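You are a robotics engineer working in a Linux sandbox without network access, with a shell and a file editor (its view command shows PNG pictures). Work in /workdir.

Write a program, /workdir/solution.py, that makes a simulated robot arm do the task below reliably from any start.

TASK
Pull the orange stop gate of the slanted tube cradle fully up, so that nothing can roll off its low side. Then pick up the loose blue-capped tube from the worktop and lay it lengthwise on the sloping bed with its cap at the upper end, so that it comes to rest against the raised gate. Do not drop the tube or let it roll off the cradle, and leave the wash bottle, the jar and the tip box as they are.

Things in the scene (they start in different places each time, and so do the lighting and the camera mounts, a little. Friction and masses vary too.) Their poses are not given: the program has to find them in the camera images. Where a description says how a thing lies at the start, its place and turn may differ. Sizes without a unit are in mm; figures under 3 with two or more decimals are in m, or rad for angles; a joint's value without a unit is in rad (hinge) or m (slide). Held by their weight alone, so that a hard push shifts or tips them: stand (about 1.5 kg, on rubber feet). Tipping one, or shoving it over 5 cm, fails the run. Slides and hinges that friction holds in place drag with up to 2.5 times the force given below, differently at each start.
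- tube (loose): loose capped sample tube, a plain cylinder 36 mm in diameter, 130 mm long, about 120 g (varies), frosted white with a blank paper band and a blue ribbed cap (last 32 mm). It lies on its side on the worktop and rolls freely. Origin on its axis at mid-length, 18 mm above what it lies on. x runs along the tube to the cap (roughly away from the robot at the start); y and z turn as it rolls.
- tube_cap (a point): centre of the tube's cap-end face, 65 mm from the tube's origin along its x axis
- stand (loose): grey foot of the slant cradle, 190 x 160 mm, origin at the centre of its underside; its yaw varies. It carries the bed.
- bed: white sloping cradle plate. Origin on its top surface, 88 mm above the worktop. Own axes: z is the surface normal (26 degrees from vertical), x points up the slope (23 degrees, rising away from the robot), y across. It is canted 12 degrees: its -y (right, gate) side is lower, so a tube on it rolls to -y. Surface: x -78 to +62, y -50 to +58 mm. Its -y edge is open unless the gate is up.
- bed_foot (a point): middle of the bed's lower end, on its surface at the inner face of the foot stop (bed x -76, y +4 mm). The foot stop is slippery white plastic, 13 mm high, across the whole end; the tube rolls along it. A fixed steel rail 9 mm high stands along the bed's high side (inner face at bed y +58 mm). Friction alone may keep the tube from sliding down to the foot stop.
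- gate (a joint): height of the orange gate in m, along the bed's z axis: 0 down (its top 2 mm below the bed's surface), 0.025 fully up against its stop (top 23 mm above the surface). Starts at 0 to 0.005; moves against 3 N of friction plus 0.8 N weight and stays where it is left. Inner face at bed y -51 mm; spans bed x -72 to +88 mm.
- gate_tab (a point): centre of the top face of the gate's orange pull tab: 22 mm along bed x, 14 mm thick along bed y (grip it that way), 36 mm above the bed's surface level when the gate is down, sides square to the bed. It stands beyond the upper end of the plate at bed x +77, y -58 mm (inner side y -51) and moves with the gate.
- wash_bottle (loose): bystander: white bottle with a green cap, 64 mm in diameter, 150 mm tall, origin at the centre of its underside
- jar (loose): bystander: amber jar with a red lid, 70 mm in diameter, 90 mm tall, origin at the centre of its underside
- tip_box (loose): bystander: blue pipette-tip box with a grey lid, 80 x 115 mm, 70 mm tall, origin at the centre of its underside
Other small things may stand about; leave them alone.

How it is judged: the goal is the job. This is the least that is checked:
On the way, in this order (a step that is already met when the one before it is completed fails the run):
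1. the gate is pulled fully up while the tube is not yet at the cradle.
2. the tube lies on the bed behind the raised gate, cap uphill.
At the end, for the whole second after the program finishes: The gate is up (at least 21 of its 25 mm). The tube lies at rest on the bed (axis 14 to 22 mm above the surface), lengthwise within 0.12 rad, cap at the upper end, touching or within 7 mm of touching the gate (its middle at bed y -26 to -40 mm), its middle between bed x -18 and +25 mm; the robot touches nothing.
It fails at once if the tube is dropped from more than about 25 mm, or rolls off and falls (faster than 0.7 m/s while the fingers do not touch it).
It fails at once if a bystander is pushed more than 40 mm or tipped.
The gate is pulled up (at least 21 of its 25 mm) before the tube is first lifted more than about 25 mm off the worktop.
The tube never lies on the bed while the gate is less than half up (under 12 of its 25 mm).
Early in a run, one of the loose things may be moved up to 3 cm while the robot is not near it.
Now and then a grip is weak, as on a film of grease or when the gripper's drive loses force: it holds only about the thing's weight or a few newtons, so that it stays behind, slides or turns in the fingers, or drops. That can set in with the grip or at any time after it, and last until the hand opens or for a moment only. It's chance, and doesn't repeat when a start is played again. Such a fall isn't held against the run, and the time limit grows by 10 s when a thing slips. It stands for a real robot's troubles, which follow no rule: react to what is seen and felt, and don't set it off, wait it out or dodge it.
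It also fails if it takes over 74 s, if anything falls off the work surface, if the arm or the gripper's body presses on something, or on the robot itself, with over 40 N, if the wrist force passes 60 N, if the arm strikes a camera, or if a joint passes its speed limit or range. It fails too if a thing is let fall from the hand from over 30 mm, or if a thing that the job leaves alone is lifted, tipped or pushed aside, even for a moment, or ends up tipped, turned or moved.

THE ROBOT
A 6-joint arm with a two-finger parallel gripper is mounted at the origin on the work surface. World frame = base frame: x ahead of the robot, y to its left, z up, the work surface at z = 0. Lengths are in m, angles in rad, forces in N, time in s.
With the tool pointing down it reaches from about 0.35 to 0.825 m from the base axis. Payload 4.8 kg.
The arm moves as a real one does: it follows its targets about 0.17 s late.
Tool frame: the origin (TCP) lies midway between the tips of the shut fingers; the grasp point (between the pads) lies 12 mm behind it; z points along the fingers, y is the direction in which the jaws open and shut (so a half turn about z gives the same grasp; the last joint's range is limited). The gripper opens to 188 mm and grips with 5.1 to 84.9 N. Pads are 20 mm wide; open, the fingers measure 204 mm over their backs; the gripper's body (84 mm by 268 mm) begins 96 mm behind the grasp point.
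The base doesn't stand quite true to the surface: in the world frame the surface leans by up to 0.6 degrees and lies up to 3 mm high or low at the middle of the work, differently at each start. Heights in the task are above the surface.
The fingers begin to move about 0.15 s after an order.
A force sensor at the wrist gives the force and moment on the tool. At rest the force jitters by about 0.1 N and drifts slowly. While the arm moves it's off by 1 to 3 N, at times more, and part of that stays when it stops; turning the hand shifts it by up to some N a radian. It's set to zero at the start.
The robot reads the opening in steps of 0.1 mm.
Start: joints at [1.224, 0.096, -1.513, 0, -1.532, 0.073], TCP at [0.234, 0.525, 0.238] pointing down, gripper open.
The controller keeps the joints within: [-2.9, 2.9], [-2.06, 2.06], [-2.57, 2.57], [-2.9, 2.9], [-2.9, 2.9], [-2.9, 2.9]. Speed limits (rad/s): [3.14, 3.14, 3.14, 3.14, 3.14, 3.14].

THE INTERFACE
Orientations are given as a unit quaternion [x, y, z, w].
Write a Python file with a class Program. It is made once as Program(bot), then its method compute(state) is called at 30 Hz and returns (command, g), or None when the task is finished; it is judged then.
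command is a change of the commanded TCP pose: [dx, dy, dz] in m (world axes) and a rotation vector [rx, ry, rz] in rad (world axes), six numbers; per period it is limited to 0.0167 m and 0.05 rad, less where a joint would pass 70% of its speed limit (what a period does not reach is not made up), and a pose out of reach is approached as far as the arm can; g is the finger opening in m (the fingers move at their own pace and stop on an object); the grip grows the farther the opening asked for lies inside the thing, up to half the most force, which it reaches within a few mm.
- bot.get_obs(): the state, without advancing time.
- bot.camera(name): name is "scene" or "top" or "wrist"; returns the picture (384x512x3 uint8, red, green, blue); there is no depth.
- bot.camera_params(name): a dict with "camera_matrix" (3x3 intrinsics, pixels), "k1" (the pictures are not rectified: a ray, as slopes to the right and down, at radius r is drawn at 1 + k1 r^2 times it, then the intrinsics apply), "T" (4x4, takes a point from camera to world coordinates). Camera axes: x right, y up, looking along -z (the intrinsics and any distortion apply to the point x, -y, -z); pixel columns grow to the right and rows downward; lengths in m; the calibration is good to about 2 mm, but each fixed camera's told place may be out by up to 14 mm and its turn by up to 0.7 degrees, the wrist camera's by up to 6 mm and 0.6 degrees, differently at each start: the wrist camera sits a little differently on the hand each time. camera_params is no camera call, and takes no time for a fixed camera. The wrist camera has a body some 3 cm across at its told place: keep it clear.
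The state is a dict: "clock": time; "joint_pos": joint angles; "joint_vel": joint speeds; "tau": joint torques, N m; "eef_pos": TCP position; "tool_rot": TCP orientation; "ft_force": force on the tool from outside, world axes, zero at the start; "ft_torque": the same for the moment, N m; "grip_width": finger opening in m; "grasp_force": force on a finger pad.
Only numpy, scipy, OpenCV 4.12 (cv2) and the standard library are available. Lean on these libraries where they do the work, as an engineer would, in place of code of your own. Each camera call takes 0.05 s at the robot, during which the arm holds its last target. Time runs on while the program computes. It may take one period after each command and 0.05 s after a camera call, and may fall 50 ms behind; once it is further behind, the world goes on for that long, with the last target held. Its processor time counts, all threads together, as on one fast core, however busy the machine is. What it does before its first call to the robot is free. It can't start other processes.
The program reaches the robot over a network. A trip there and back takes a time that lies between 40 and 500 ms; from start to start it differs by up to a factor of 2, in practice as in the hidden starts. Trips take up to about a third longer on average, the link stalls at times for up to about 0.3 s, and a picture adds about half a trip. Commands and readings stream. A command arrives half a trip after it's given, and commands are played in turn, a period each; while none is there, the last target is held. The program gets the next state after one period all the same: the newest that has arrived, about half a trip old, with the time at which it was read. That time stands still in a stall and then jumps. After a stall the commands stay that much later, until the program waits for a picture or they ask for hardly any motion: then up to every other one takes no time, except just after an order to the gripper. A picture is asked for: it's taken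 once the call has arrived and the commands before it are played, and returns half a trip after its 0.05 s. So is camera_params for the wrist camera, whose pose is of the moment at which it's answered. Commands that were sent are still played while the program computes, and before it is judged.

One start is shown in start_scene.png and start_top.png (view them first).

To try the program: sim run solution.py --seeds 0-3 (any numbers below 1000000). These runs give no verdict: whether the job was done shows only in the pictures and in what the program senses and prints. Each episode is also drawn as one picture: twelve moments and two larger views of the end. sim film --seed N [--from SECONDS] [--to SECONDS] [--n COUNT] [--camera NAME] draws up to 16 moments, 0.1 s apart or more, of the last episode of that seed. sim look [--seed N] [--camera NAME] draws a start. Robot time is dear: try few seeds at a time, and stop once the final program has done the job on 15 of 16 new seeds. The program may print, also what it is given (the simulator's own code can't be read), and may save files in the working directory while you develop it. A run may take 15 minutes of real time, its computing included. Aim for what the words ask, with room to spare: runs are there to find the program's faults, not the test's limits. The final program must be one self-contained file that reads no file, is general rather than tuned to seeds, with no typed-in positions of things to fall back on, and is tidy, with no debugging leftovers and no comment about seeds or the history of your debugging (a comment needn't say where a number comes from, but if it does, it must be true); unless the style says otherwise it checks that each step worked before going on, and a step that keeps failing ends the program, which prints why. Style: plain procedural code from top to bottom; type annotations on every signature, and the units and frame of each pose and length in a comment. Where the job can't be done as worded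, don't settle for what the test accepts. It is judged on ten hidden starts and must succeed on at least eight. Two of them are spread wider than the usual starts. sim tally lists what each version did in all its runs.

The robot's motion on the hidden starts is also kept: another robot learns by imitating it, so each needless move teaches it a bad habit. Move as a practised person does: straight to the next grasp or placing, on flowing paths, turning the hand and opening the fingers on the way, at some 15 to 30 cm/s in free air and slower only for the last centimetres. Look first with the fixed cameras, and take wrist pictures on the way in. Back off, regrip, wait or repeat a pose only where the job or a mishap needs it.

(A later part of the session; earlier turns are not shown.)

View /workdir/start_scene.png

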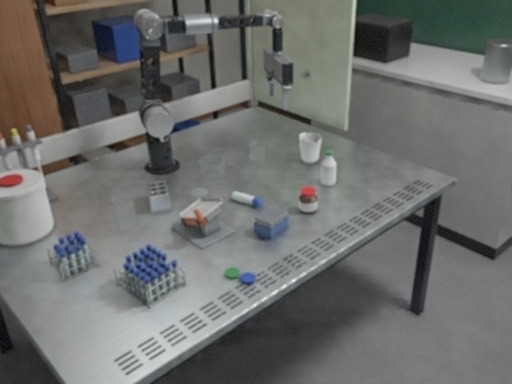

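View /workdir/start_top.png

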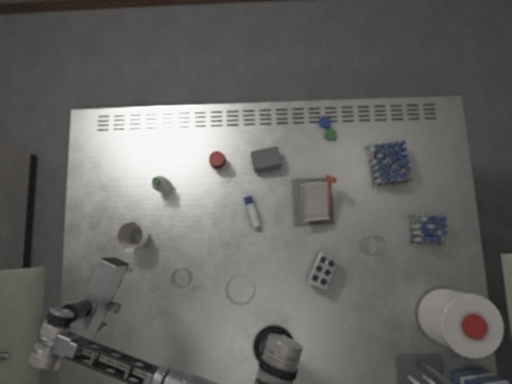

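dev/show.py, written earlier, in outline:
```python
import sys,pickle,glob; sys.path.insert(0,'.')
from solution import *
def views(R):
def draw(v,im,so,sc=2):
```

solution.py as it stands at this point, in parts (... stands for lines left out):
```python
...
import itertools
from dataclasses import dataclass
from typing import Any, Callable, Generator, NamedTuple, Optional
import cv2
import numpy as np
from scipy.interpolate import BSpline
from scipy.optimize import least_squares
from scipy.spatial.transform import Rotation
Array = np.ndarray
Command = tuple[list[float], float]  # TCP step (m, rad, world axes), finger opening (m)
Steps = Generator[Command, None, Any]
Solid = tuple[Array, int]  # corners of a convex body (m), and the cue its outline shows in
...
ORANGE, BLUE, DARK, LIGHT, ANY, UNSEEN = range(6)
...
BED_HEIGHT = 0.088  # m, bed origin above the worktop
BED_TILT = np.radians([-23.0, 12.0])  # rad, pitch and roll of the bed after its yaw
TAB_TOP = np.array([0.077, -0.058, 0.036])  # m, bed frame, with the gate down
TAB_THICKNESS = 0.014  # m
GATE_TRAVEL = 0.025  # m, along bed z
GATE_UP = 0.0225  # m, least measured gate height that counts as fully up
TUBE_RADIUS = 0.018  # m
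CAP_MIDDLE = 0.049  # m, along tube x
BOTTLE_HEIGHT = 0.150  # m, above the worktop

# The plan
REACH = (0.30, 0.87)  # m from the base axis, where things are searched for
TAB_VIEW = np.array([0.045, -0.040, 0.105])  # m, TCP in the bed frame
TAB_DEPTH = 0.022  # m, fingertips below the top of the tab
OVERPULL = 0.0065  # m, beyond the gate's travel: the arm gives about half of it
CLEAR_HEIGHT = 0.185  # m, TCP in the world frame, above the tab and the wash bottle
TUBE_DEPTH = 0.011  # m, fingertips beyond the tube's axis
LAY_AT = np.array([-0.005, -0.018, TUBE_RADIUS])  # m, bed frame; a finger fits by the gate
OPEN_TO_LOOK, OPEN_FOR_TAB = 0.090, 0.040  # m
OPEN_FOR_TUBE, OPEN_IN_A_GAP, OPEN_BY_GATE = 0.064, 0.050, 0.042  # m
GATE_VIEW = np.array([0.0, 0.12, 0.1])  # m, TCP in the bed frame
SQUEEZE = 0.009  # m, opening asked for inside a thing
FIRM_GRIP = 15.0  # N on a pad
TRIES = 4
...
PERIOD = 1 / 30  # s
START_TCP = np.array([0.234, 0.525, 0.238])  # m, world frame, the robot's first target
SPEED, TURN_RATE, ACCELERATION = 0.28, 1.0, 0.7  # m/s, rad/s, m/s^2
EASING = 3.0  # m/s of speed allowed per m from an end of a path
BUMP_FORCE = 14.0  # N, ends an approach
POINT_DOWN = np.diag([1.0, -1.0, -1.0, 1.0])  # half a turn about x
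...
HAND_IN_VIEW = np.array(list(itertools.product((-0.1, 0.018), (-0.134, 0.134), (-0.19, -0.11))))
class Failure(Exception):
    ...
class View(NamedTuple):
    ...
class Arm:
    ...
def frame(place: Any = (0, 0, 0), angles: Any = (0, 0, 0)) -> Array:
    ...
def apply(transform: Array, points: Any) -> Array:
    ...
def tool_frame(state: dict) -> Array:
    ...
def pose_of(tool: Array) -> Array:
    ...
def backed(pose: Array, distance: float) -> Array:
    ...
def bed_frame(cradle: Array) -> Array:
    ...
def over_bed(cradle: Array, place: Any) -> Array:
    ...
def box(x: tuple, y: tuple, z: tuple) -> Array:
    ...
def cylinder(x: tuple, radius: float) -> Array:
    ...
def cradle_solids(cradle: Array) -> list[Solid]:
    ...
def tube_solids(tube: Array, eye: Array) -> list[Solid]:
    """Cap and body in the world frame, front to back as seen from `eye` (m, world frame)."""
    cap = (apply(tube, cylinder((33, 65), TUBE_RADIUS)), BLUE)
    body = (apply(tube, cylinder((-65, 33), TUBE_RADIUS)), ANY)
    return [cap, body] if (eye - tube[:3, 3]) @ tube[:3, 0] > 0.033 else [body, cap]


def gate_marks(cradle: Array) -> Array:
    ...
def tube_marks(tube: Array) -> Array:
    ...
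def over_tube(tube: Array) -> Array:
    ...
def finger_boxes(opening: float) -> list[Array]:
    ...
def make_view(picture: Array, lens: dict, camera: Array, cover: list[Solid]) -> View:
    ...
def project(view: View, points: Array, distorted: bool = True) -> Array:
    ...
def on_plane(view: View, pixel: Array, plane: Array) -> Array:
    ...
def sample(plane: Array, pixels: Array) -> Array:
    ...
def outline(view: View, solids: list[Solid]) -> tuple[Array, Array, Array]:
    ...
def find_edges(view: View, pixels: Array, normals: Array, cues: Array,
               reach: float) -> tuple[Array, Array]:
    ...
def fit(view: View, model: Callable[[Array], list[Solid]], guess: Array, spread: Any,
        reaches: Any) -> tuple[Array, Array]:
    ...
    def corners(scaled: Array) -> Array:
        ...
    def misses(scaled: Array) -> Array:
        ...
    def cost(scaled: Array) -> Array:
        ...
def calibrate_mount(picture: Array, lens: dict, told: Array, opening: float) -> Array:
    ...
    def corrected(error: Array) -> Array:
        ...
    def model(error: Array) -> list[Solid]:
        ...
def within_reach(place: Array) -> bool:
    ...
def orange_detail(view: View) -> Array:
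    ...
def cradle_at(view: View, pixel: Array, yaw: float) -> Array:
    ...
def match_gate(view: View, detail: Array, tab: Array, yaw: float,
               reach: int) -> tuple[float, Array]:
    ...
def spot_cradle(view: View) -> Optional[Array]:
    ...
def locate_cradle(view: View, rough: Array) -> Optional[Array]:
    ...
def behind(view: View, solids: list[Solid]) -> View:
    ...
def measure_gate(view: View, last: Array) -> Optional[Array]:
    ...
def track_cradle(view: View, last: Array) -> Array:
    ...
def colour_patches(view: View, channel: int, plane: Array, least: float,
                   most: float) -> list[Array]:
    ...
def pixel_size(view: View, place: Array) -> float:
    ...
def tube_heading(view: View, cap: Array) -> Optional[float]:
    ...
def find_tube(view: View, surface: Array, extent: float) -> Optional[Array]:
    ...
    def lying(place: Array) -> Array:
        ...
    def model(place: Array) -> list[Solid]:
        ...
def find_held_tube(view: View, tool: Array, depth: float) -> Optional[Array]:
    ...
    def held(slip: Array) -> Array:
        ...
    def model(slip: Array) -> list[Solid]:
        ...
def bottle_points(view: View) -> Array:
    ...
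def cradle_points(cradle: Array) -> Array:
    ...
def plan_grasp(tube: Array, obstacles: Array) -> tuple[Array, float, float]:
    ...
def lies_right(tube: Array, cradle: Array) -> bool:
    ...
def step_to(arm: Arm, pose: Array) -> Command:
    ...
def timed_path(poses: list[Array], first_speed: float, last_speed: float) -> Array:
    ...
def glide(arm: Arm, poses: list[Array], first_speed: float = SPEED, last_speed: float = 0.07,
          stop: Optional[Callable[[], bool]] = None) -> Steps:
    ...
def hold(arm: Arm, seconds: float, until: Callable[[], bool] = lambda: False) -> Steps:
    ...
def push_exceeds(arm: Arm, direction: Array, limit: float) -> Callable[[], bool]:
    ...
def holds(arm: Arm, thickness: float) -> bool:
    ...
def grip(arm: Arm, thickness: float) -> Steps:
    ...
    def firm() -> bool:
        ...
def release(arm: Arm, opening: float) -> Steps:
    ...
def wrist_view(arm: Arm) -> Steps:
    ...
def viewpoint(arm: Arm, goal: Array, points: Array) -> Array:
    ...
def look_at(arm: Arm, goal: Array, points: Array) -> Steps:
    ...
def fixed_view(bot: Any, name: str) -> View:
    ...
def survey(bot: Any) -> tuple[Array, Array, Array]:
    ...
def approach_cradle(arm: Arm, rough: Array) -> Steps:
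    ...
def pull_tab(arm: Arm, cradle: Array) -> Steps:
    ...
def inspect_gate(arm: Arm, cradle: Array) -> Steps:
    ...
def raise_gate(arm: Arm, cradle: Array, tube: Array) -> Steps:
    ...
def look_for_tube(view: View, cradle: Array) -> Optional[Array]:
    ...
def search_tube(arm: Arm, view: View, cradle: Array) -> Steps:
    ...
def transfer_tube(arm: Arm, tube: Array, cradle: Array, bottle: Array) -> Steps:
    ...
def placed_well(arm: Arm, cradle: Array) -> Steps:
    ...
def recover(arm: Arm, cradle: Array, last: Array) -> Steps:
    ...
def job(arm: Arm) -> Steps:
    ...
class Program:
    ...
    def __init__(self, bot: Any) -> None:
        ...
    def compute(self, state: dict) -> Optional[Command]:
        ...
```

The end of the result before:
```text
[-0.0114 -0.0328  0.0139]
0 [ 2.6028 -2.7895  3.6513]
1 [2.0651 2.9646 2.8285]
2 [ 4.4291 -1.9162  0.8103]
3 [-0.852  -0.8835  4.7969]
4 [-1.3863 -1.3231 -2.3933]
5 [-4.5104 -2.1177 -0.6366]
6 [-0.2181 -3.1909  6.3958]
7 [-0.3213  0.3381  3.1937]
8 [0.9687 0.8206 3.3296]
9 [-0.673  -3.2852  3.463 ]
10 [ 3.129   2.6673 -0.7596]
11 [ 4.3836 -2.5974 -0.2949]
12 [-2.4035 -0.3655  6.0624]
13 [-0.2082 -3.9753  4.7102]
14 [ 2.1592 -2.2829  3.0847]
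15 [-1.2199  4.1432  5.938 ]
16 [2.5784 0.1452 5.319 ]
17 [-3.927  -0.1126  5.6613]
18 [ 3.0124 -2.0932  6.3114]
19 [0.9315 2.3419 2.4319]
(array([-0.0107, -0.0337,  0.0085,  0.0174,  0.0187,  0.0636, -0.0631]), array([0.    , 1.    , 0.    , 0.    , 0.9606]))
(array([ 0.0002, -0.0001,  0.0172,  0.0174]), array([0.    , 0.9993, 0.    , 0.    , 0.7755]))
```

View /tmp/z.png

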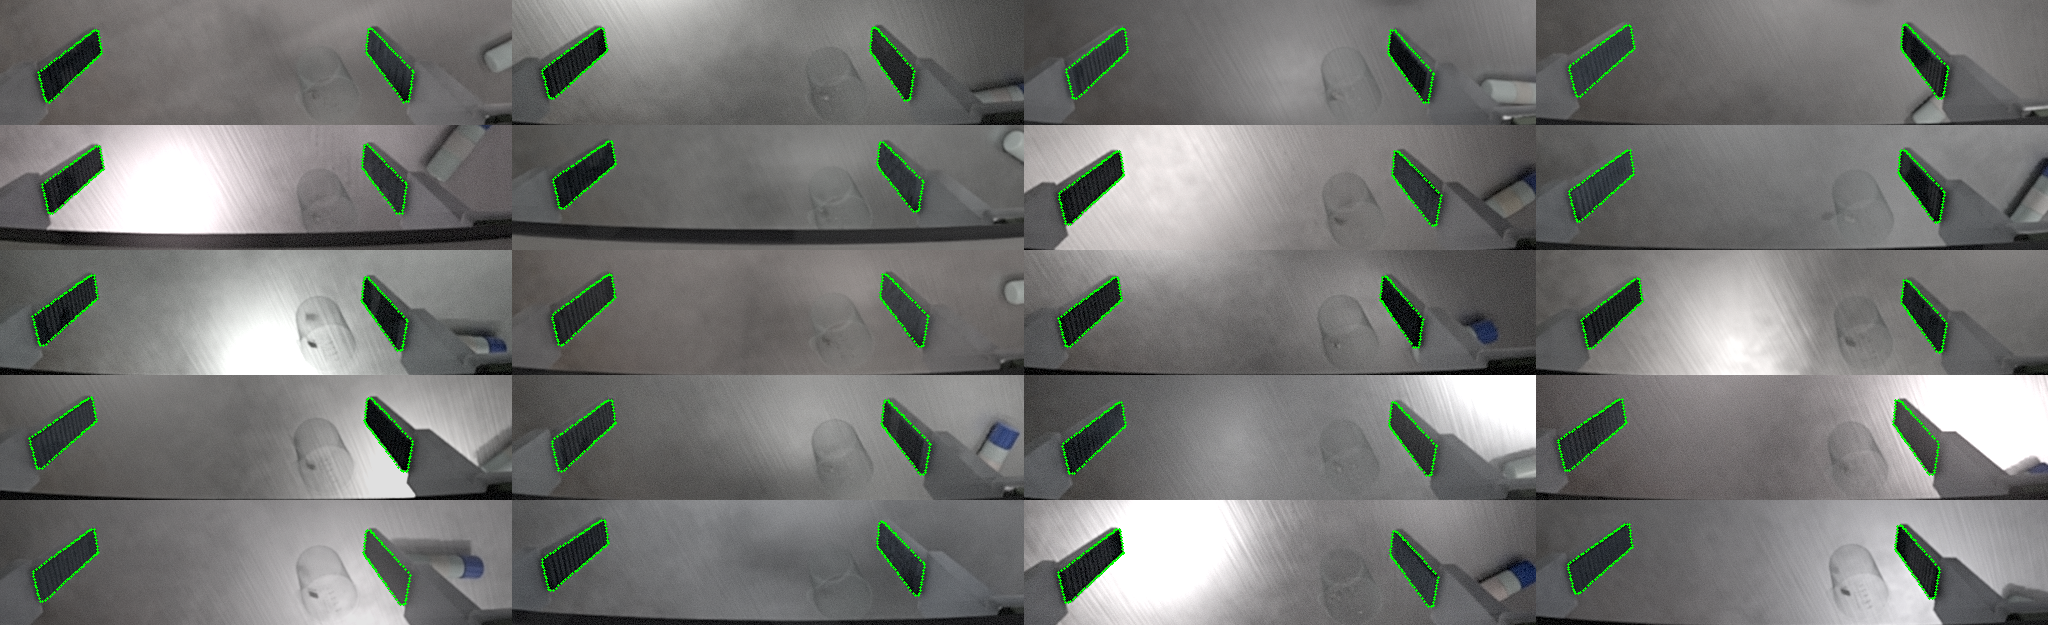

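```bash
cd /workdir; python3 - <<'E'
s=open('solution.py').read()
s=s.replace("cylinder((33, 65), TUBE_RADIUS)), BLUE","cylinder((33, 63.7), SEEN_RADIUS)), BLUE").replace("cylinder((-65, 33), TUBE_RADIUS)), ANY","cylinder((-63.7, 33), SEEN_RADIUS)), ANY")
s=s.replace("CAP_MIDDLE =","SEEN_RADIUS = 0.0174  # m, as the tube's outline appears in pictures\nCAP_MIDDLE =",1)
open('solution.py','w').write(s)
E
sim run dev/rec.py --seeds 1,2,48,156
```

```text
seed 1: ran (17.97 s, 0.05 s of it while the program computed)
  peaks (forces smoothed over 0.04 s; joint_speed as a share of its limit): {'wrist_N': 12.66, 'joint_speed': 0.66}
  printed:
     0.00 spot_cradle [ 0.5961 -0.0255  0.0882  0.3293  0.0026] sup [array([0.5 , 0.  , 0.88, 1.  , 0.  ])] 0.05s
     0.00 find_tube [ 0.5005  0.1932  0.018  -0.2767  0.      0.    ] sup [array([0.  , 0.88, 0.  , 0.  , 0.73])] 0.03s
     0.00 calibrate_mount [ 0.0868  0.0239 -0.1996  1.5751  0.0018  2.8771] sup [array([0.  , 0.  , 0.99, 0.  , 0.  ])] 0.04s
     3.71 locate_cradle [ 0.6094 -0.0479  0.0889  0.3214  0.0028] sup [array([0.95, 0.  , 0.83, 0.93, 0.  ])] 0.04s
     8.82 measure_gate [ 0.6058 -0.0461  0.0891  0.3288  0.0251] sup [array([1.  , 0.  , 0.9 , 0.97, 0.  ])] 0.03s
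    The gate is 25 mm up.
     8.82 find_tube [ 0.5029  0.1543  0.0174 -0.287   0.      0.    ] sup [array([0.  , 0.86, 0.  , 0.  , 0.84])] 0.02s
     8.82 plan_grasp (array([ 0.5029,  0.1543,  0.0064, -0.287 ,  0.    ,  0.    ]), 0.064, 0.011) sup [] 0.00s
    13.70 find_held_tube [ 0.0001  0.     -0.009   0.     -0.0028  3.1416] sup [array([0.  , 0.99, 0.  , 0.  , 0.68])] 0.03s
    13.70 track_cradle [ 0.606  -0.0474  0.0882  0.3277  0.025 ] sup [array([1.  , 0.  , 0.41, 0.93, 0.  ])] 0.04s
    16.48 find_tube [ 0.6039 -0.0853  0.0917  0.3196 -0.3998  0.2126] sup [array([0.  , 0.78, 0.  , 0.  , 0.81])] 0.02s
    16.48 track_cradle [ 0.6058 -0.0478  0.088   0.3299  0.025 ] sup [array([0.99, 0.  , 0.7 , 0.95, 0.  ])] 0.02s
       tube in bed [-0.0114 -0.0322  0.0159 -0.0096 -0.0004 -0.0009]
    16.48 lies_right True sup [] 0.00s
    The tube lies against the raised gate.
    /workdir/data/run_222847244.pkl
seed 2: ran (20.32 s, 0.54 s of it while the program computed)
  peaks (forces smoothed over 0.04 s; joint_speed as a share of its limit): {'wrist_N': 9.64, 'joint_speed': 0.4}
  printed:
     0.00 spot_cradle [ 0.4816 -0.2466  0.0882 -0.2318  0.0026] sup [array([0.35, 0.  , 0.2 , 0.12, 0.  ]), array([0.2 , 0.  , 0.04, 0.  , 0.  ]), array([0.3 , 0.  , 0.14, 0.  , 0.  ])] 0.26s
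     0.00 find_tube [ 0.5409  0.1874  0.018  -0.5362  0.      0.    ] sup [array([0.  , 0.88, 0.  , 0.  , 0.73])] 0.03s
     0.00 calibrate_mount [ 0.0891  0.019  -0.2006  1.5688 -0.0018  2.8758] sup [array([0.  , 0.  , 0.72, 0.  , 0.  ]), array([0. , 0. , 0.6, 0. , 0. ]), array([0.  , 0.  , 0.69, 0.  , 0.  ])] 0.23s
     4.73 locate_cradle [ 0.4807 -0.2263  0.0845 -0.2764  0.0062] sup [array([0.98, 0.  , 0.58, 0.76, 0.  ])] 0.04s
     9.98 measure_gate [ 0.4792 -0.2224  0.0862 -0.2789  0.0261] sup [array([0.98, 0.  , 0.8 , 0.98, 0.  ])] 0.03s
    The gate is 26 mm up.
     9.98 find_tube [ 0.5245  0.1816  0.0158 -0.5455  0.      0.    ] sup [array([0.  , 0.75, 0.  , 0.  , 0.76])] 0.02s
     9.98 plan_grasp (array([ 0.5245,  0.1816,  0.0048, -0.5455,  0.    ,  0.    ]), 0.064, 0.011) sup [] 0.00s
    15.86 find_held_tube [ 0.0012  0.     -0.0107  0.     -0.0011  3.1416] sup [array([0.  , 1.  , 0.  , 0.  , 0.96])] 0.02s
    15.86 track_cradle [ 0.4772 -0.2241  0.086  -0.2755  0.025 ] sup [array([1.  , 0.  , 0.18, 0.77, 0.  ])] 0.03s
    18.77 find_tube [ 0.454  -0.2547  0.0889 -0.2809 -0.4004  0.2115] sup [array([0.  , 0.9 , 0.  , 0.  , 0.93])] 0.03s
    18.77 track_cradle [ 0.477  -0.2246  0.0851 -0.2772  0.025 ] sup [array([0.89, 0.  , 0.38, 0.74, 0.  ])] 0.03s
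       tube in bed [-0.0113 -0.0325  0.016  -0.0036  0.0003  0.0006]
    18.77 lies_right True sup [] 0.00s
    The tube lies against the raised gate.
    /workdir/data/run_222847273.pkl
seed 48: ran (17.98 s, 0.39 s of it while the program computed)
  peaks (forces smoothed over 0.04 s; joint_speed as a share of its limit): {'wrist_N': 11.15, 'joint_speed': 0.43}
  printed:
     0.00 spot_cradle [ 0.5457 -0.0527  0.0882  0.1349  0.0025] sup [array([0.35, 0.  , 0.77, 0.67, 0.  ])] 0.04s
     0.00 find_tube [ 0.6501  0.0991  0.0179 -0.0002  0.      0.    ] sup [array([0.  , 0.88, 0.  , 0.  , 1.  ])] 0.04s
     0.00 calibrate_mount [ 0.0797  0.0233 -0.2019  1.5719  0.0006  2.874 ] sup [array([0.  , 0.  , 0.72, 0.  , 0.  ]), array([0.  , 0.  , 0.72, 0.  , 0.  ]), array([0.  , 0.  , 0.73, 0.  , 0.  ])] 0.16s
     3.86 locate_cradle [ 0.5364 -0.043   0.0911  0.151   0.0056] sup [array([0.96, 0.  , 0.56, 0.32, 0.  ])] 0.04s
     8.78 measure_gate [ 0.5375 -0.0417  0.0899  0.1436  0.0236] sup [array([0.94, 0.  , 0.6 , 0.03, 0.  ]), array([0.43, 0.  , 0.67, 0.02, 0.  ]), array([0.92, 0.  , 0.63, 0.03, 0.  ])] 0.08s
    The gate is 24 mm up.
     8.78 find_tube [0.6556 0.1151 0.018  0.0211 0.     0.    ] sup [array([0.  , 0.99, 0.  , 0.  , 0.87])] 0.02s
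     8.78 plan_grasp (array([ 0.6557,  0.1134,  0.0102,  0.0211,  0.    , -0.22  ]), 0.05, 0.00792) sup [] 0.01s
    13.68 find_held_tube [-0.0009  0.     -0.0041  0.     -0.0005  3.1416] sup [array([0.  , 1.  , 0.  , 0.  , 0.94])] 0.02s
    13.68 track_cradle [ 0.5335 -0.0441  0.0898  0.1489  0.025 ] sup [array([1.  , 0.  , 0.15, 0.  , 0.  ])] 0.03s
    16.42 find_tube [ 0.5266 -0.081   0.0923  0.1418 -0.4     0.2122] sup [array([0.  , 0.9 , 0.  , 0.  , 0.79])] 0.02s
    16.42 track_cradle [ 0.5347 -0.0439  0.0883  0.1467  0.025 ] sup [array([0.97, 0.  , 0.32, 0.  , 0.  ])] 0.03s
       tube in bed [-0.0108 -0.0329  0.0162 -0.0048  0.0004  0.0009]
    16.42 lies_right True sup [] 0.00s
    The tube lies against the raised gate.
    /workdir/data/run_222847974.pkl
seed 156: ran (20.25 s, 0.28 s of it while the program computed)
  peaks (forces smoothed over 0.04 s; joint_speed as a share of its limit): {'wrist_N': 7.5, 'joint_speed': 0.27}
  printed:
     0.00 spot_cradle [ 0.4888 -0.2425  0.0881 -0.3024  0.0026] sup [array([0.39, 0.  , 0.86, 1.  , 0.  ])] 0.05s
     0.00 find_tube [ 0.5797  0.2601  0.0179 -0.0853  0.      0.    ] sup [array([0.  , 0.88, 0.  , 0.  , 0.73])] 0.03s
     0.00 calibrate_mount [ 0.0867  0.0188 -0.2021  1.5726 -0.0002  2.875 ] sup [array([0.  , 0.  , 0.98, 0.  , 0.  ])] 0.04s
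     4.25 locate_cradle [ 0.4829 -0.2249  0.0862 -0.2866  0.0053] sup [array([1.  , 0.  , 0.46, 0.96, 0.  ])] 0.05s
     9.36 measure_gate [ 0.482  -0.224   0.0862 -0.2997  0.0275] sup [array([0.91, 0.  , 0.93, 0.88, 0.  ])] 0.03s
    The gate is 28 mm up.
     9.36 find_tube [ 0.5716  0.3029  0.0161 -0.1098  0.      0.    ] sup [array([0.  , 0.99, 0.  , 0.  , 1.  ])] 0.03s
     9.36 plan_grasp (array([ 0.5718,  0.3049,  0.0101, -0.1098,  0.    ,  0.33  ]), 0.05, 0.006379999999999999) sup [] 0.01s
    15.76 find_held_tube [-0.0034  0.     -0.005   0.     -0.0866  3.1416] sup [array([0.  , 0.2 , 0.  , 0.  , 0.89]), array([0.  , 1.  , 0.  , 0.  , 0.85]), array([0.  , 0.37, 0.  , 0.  , 0.85])] 0.14s
    15.76 track_cradle [ 0.4804 -0.2243  0.0869 -0.3003  0.025 ] sup [array([0.73, 0.  , 0.65, 0.66, 0.  ])] 0.04s
    18.68 find_tube [ 0.4565 -0.2505  0.0937 -0.3763 -0.3854  0.2386] sup [array([0.  , 0.99, 0.  , 0.  , 0.46])] 0.02s
    18.68 track_cradle [ 0.4795 -0.2236  0.0885 -0.2918  0.025 ] sup [array([0.95, 0.  , 0.47, 0.44, 0.  ])] 0.02s
       tube in bed [-0.0111 -0.0295  0.0169 -0.0797 -0.0019 -0.0032]
    18.68 lies_right True sup [] 0.00s
    The tube lies against the raised gate.
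    /workdir/data/run_222847048.pkl
seed 1 drawn, picture: /workdir/pics/film_8_1.png
seed 2 drawn, picture: /workdir/pics/film_8_2.png
seed 48 drawn, picture: /workdir/pics/film_8_48.png
seed 156 drawn, picture: /workdir/pics/film_8_156.png
4 run
```

```bash
cd /workdir; cat > dev/multi.py <<'E'
import sys; sys.path.insert(0,'dev')
from show import *
rows=[]
for f in sys.argv[1:]:
    I=[cv2.resize(i[:660],None,fx=.5,fy=.5,interpolation=cv2.INTER_AREA) for i in sheet(pickle.load(open(f,'rb')),2)]
    while len(I)%4: I.append(I[0]*0)
    rows+=[cv2.hconcat(I[k:k+4]) for k in range(0,len(I),4)]
cv2.imwrite('/tmp/y.png',cv2.vconcat(rows))
E
python3 dev/multi.py data/run_222847244.pkl data/run_222847273.pkl data/run_222847974.pkl data/run_222847048.pkl; python3 dev/show.py data/run_222847048.pkl
```

View /tmp/y.png

View /tmp/z.png

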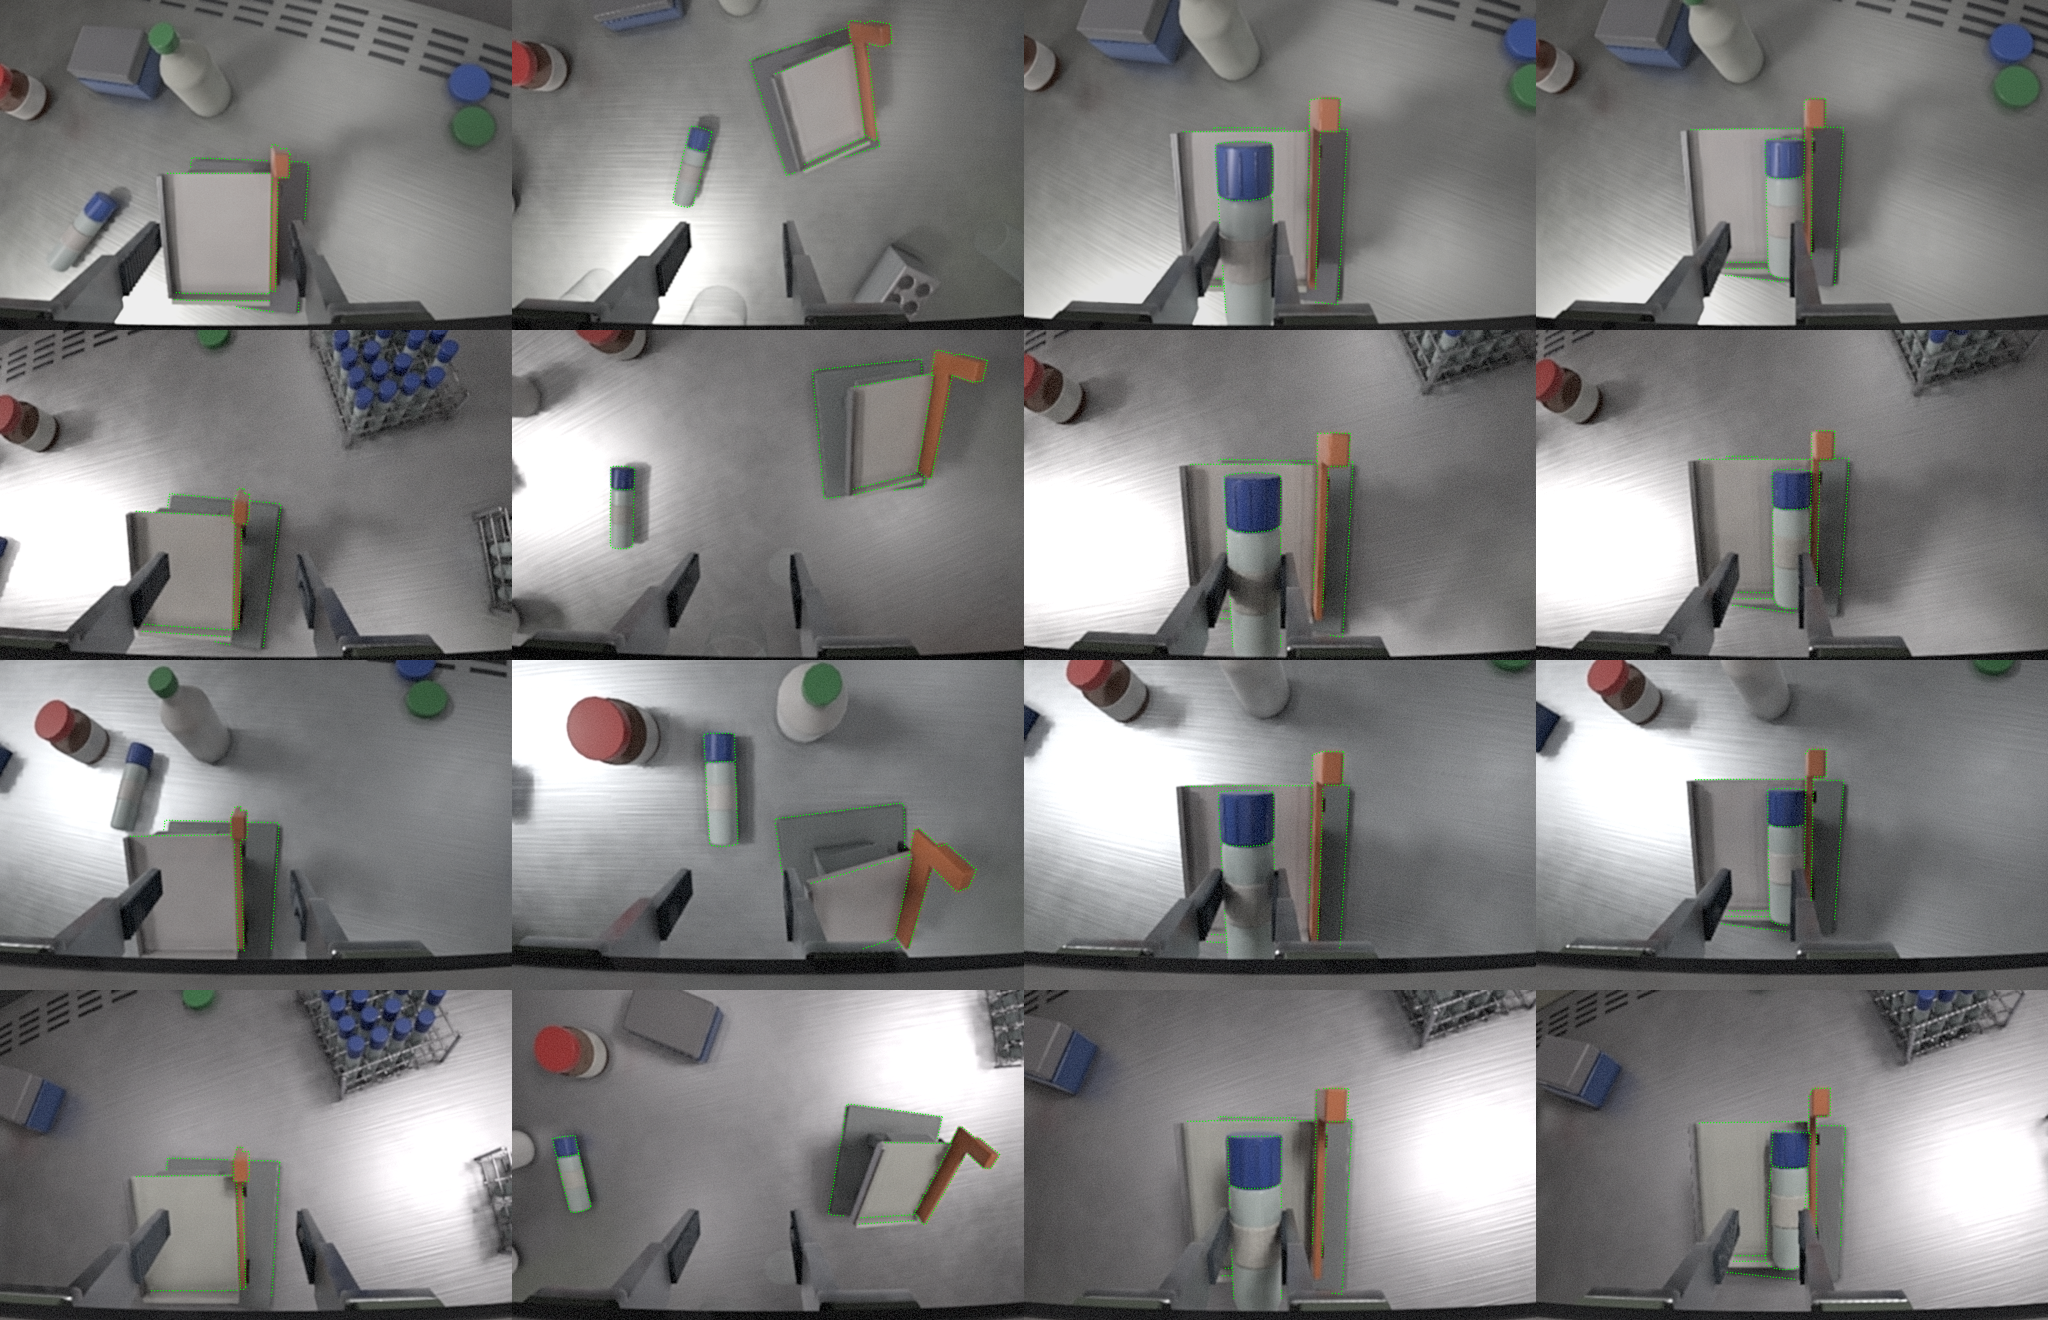

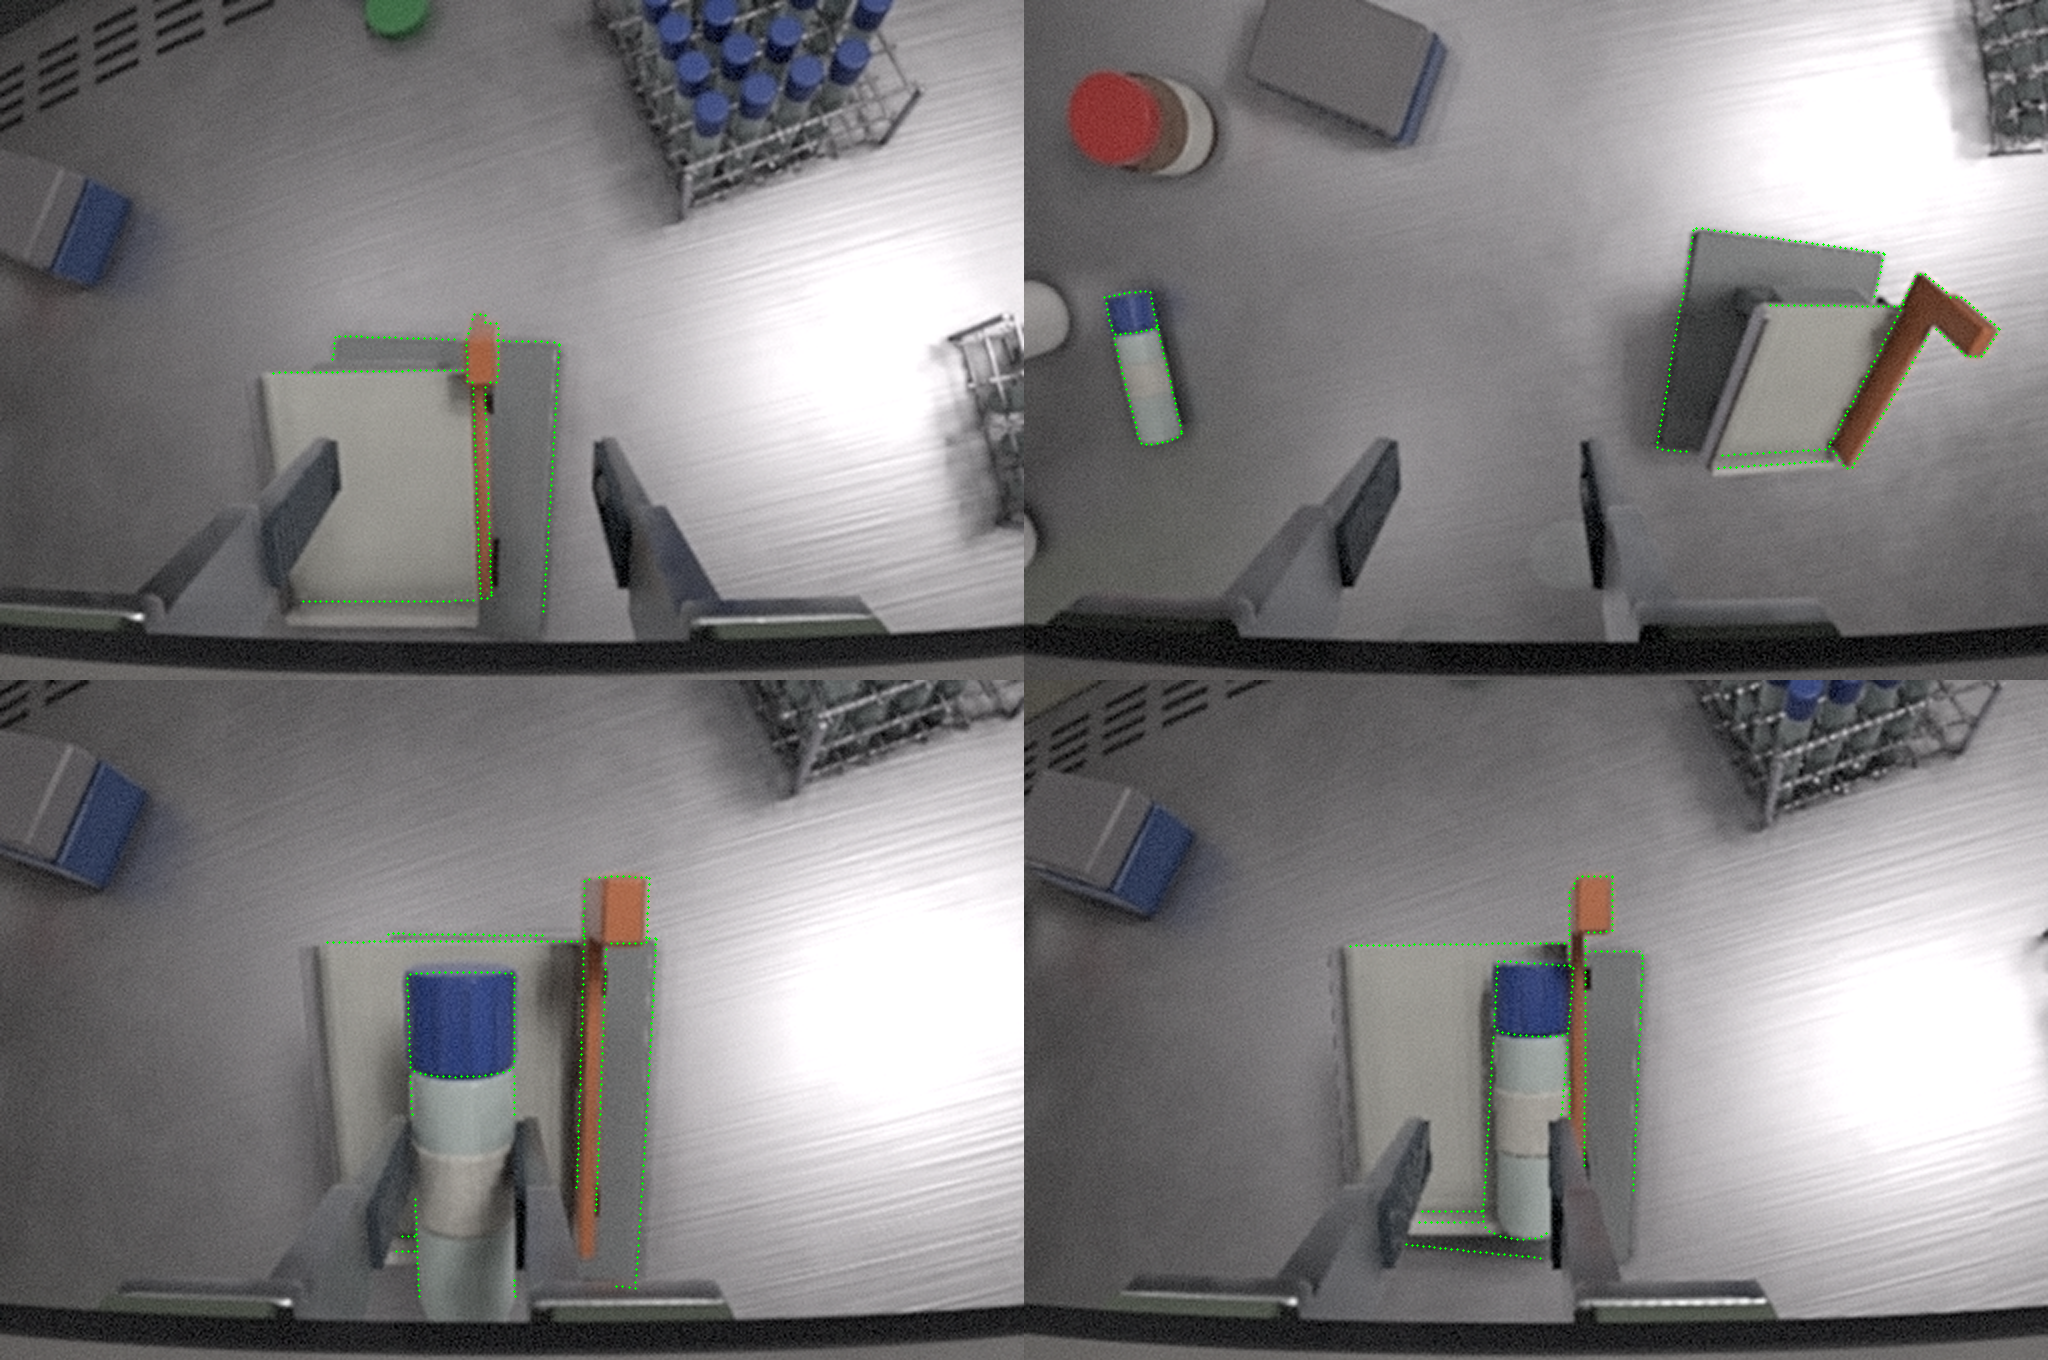

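```bash
cd /workdir; cat > dev/summ.py <<'E'
import sys,pickle,glob; sys.path.insert(0,'.')
from solution import *
np.set_printoptions(precision=1,suppress=True,linewidth=200,floatmode='fixed')
for f in sys.argv[1:]:
    R=pickle.load(open(f,'rb')); L=R['log']; print(f, 'start',L[0][0]['eef_pos']*1000,'t0',round(L[0][0]['clock'],2),round(L[1][0]['clock'],2))
    jv=np.array([s['joint_vel'] for s,_,_ in L]); i,j=np.unravel_index(np.abs(jv).argmax(),jv.shape); print('  jv',j,jv[i,j].round(2),L[i][0]['clock'])
    c=[e[3] for e in R['ev'] if e[0]=='locate_cradle' and e[3] is not None][-1]; Bi=np.linalg.inv(bed_frame(c))
    k=[i for i,(s,p,w) in enumerate(L) if s['grasp_force']>15 and s['grip_width']<.02]
    if k:
        F0=np.mean([L[i][0]['ft_force'] for i in range(k[0]-4,k[0]-1)],0)
        print('  at grip',apply(Bi,L[k[0]-2][0]['eef_pos'])*1000,'F',Bi[:3,:3]@(L[k[0]+3][0]['ft_force']-F0))
        print('  z ',np.array([apply(Bi,L[i][0]['eef_pos'])[2]-apply(Bi,L[k[0]][0]['eef_pos'])[2] for i in k[8::2]])*1000)
        print('  Fz',np.array([-(Bi[:3,:3]@(L[i][0]['ft_force']-F0))[2] for i in k[8::2]]))
    k=[i for i,(s,p,w) in enumerate(L) if s['grasp_force']>15 and s['grip_width']>.03]
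    tr=[e[3] for e in R['ev'] if e[0]=='track_cradle']
    if k and tr:
        print('  tube grip F',np.array([L[i][0]['ft_force'] for i in (k[0]-4,k[0]-1,k[0]+3)]).ravel(),'err',(L[k[0]][0]['eef_pos']-L[k[0]][1][:3])*1000)
        Bi=np.linalg.inv(bed_frame(tr[-1])); kk=range(k[-1]-20,min(k[-1]+30,len(L)),3)
        for a in range(3): print('  lay','xyz'[a],np.array([apply(Bi,L[i][0]['eef_pos'])[a] for i in kk])*1000)
        print('  lay Fz',np.array([(Bi[:3,:3]@L[i][0]['ft_force'])[2] for i in kk]));print('  lay Fy',np.array([(Bi[:3,:3]@L[i][0]['ft_force'])[1] for i in kk]))
E
python3 dev/summ.py data/run_222847244.pkl data/run_222847273.pkl data/run_222847974.pkl data/run_222847048.pkl
```

```text
data/run_222847244.pkl start [232.2 527.4 235.3] t0 0.03 0.34
  jv 5 -2.07 12.8333
  at grip [ 78.0 -58.1  17.7] F [ 0.2 -0.3  0.7]
  z  [-0.0  0.0  0.1  1.4  4.5  8.9 13.2 17.4 20.8 23.1 24.8 25.1 25.4 25.8]
  Fz [-0.7 -0.1  4.4  9.0  7.8  8.0  8.3  7.3  7.9  7.6  9.9 11.5 11.4 11.7]
  tube grip F [-0.5  0.2 -0.0 -0.5  0.2 -0.1 -0.1 -0.4  0.7] err [0.5 0.1 0.7]
  lay x [-4.0 -4.2 -2.9 -1.9 -2.8 -3.3 -3.7 -3.7 -3.5 -3.4 -3.4 -3.8 -4.1 -5.9 -7.1 -6.0 -5.1]
  lay y [-13.9 -18.3 -19.9 -20.1 -19.1 -18.5 -18.1 -17.8 -17.9 -17.8 -17.8 -17.4 -16.9 -15.1 -15.1 -16.1 -16.8]
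  lay z [41.2 32.7 26.4 21.5 15.8 11.9  9.9  8.9  8.8  8.8  8.8  8.9  9.1 16.7 22.1 32.4 47.0]
  lay Fz [-0.8 -2.0 -1.6 -1.1 -1.6 -1.1 -1.0  0.0 -0.0 -0.2 -0.1 -0.0 -0.8 -0.3 -1.8 -1.6 -0.0]
  lay Fy [ 0.0 -0.0 -0.0 -0.5 -0.3  0.0 -0.5 -0.2 -0.4 -0.1 -0.2 -0.9 -0.8 -0.1  0.0 -0.2 -0.9]
data/run_222847273.pkl start [233.5 526.9 235.3] t0 0.03 0.93
  jv 5 -1.27 15.025
  at grip [ 77.8 -57.9  20.9] F [-0.9  1.5  2.2]
  z  [-0.0 -0.0  0.2  2.4  6.1  9.5 12.2 15.8 18.1 20.1 21.9 22.9 23.3]
  Fz [-2.0 -1.7  5.9  8.5  7.4  7.5  7.6  6.5  7.4  7.6  7.6  7.4  7.8]
  tube grip F [ 0.1 -0.7  0.3 -0.3 -0.3  0.4 -0.4 -0.0  0.9] err [0.5 0.9 0.6]
  lay x [-1.7 -3.1 -3.1 -5.0 -4.8 -4.9 -5.2 -5.2 -4.9 -4.8 -4.8 -4.8 -5.2 -6.3 -7.5 -8.5 -7.3]
  lay y [-15.7 -17.7 -17.7 -18.5 -18.2 -17.8 -17.4 -17.2 -17.3 -17.2 -17.2 -17.2 -16.8 -15.2 -14.9 -15.3 -15.9]
  lay z [31.3 25.1 25.1 14.7 12.9 10.9  8.5  7.6  7.5  7.5  7.4  7.5  7.7 10.3 16.1 23.8 34.3]
  lay Fz [-1.2 -1.5 -1.5 -2.2 -1.3 -1.3 -1.5 -0.7 -0.6 -0.0 -0.2 -0.1 -0.5 -0.4 -0.4 -1.0 -0.0]
  lay Fy [-1.2 -1.4 -1.4 -0.6 -0.3 -0.9 -0.5 -0.2 -1.0 -0.4 -0.8 -0.6 -1.5 -0.4  0.2 -0.5  0.2]
data/run_222847974.pkl start [233.4 526.6 235.4] t0 0.03 0.53
  jv 5 -1.33 12.9417
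  at grip [ 77.9 -58.0  20.4] F [-0.8  2.2  3.0]
  z  [ 0.0  0.1  0.1  0.1  0.1  7.4  8.7 10.1 12.1 15.2 17.8 20.4 22.6 23.6 24.4 24.7]
  Fz [-2.9 -1.6  0.3  0.3  0.3  8.4  7.6  8.1  8.1  8.1  7.8  7.6  8.0  9.6 10.0 10.1]
  tube grip F [-0.2  0.0 -0.3 -0.2  0.2  0.3 -0.3 -0.2  0.6] err [ 1.1 -1.8  0.9]
  lay x [-3.0 -2.4 -1.3 -2.4 -3.2 -3.6 -3.8 -3.9 -3.6 -3.5 -3.5 -4.2 -5.4 -6.8 -6.8 -5.6 -4.8]
  lay y [-14.5 -17.3 -20.0 -19.7 -19.1 -18.5 -18.1 -17.8 -17.8 -17.7 -17.7 -17.1 -15.6 -15.2 -15.8 -16.6 -17.1]
  lay z [46.1 39.6 33.3 27.4 22.0 18.4 16.4 15.5 15.4 15.4 15.4 15.7 18.5 23.9 33.3 45.3 58.6]
  lay Fz [-1.4 -0.8 -0.2 -1.0 -1.7 -1.2 -0.7  0.1  0.1  0.3  0.2 -0.3 -0.2 -0.9 -0.5 -0.5 -0.4]
  lay Fy [-0.4 -0.3 -0.9 -0.9 -0.2  0.2 -0.5 -0.1 -0.3 -0.3 -0.4 -1.2 -0.6 -0.5  0.1 -0.0 -0.3]
data/run_222847048.pkl start [233.6 526.2 238.1] t0 0.03 0.35
  jv 0 -0.82 2.4417
  at grip [ 77.9 -57.9  20.1] F [-0.8  0.9  2.0]
  z  [-0.0  0.0  0.2  2.1  5.7  9.0 12.7 16.1 18.5 20.9 22.8 24.3 24.7 24.7]
  Fz [-2.3 -1.6  5.2  5.3  5.1  4.8  5.7  4.8  5.0  4.8  4.8  4.9  6.5  7.6]
  tube grip F [-0.1  0.3  0.2  0.1  0.8 -1.3 -0.6 -0.4  1.8] err [0.6 0.2 0.9]
  lay x [-0.1  1.0  1.2  0.4  0.1  0.8  1.6  1.6 -0.3 -0.3 -0.3 -0.3 -1.1 -1.3 -2.0 -3.2 -5.2]
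  lay y [-15.5 -17.5 -19.2 -20.2 -20.0 -20.0 -19.9 -19.6 -18.9 -18.8 -18.8 -18.8 -16.6 -16.6 -17.1 -17.5 -17.6]
  lay z [42.6 37.7 31.4 25.0 20.1 16.4 14.2 12.8 11.2 11.1 11.1 11.1 13.2 14.8 19.0 25.1 33.4]
  lay Fz [-0.5  1.0 -0.7 -0.5 -0.2  6.7  6.6  0.8  0.3  0.6  0.3  0.3  0.6 -0.3 -0.0 -0.4 -1.3]
  lay Fy [-0.1 -0.3 -0.6 -0.7  0.4 -0.3 -0.6 -0.8 -0.2 -0.7 -0.6 -0.6  0.0 -0.4 -0.7 -0.6 -0.1]
```

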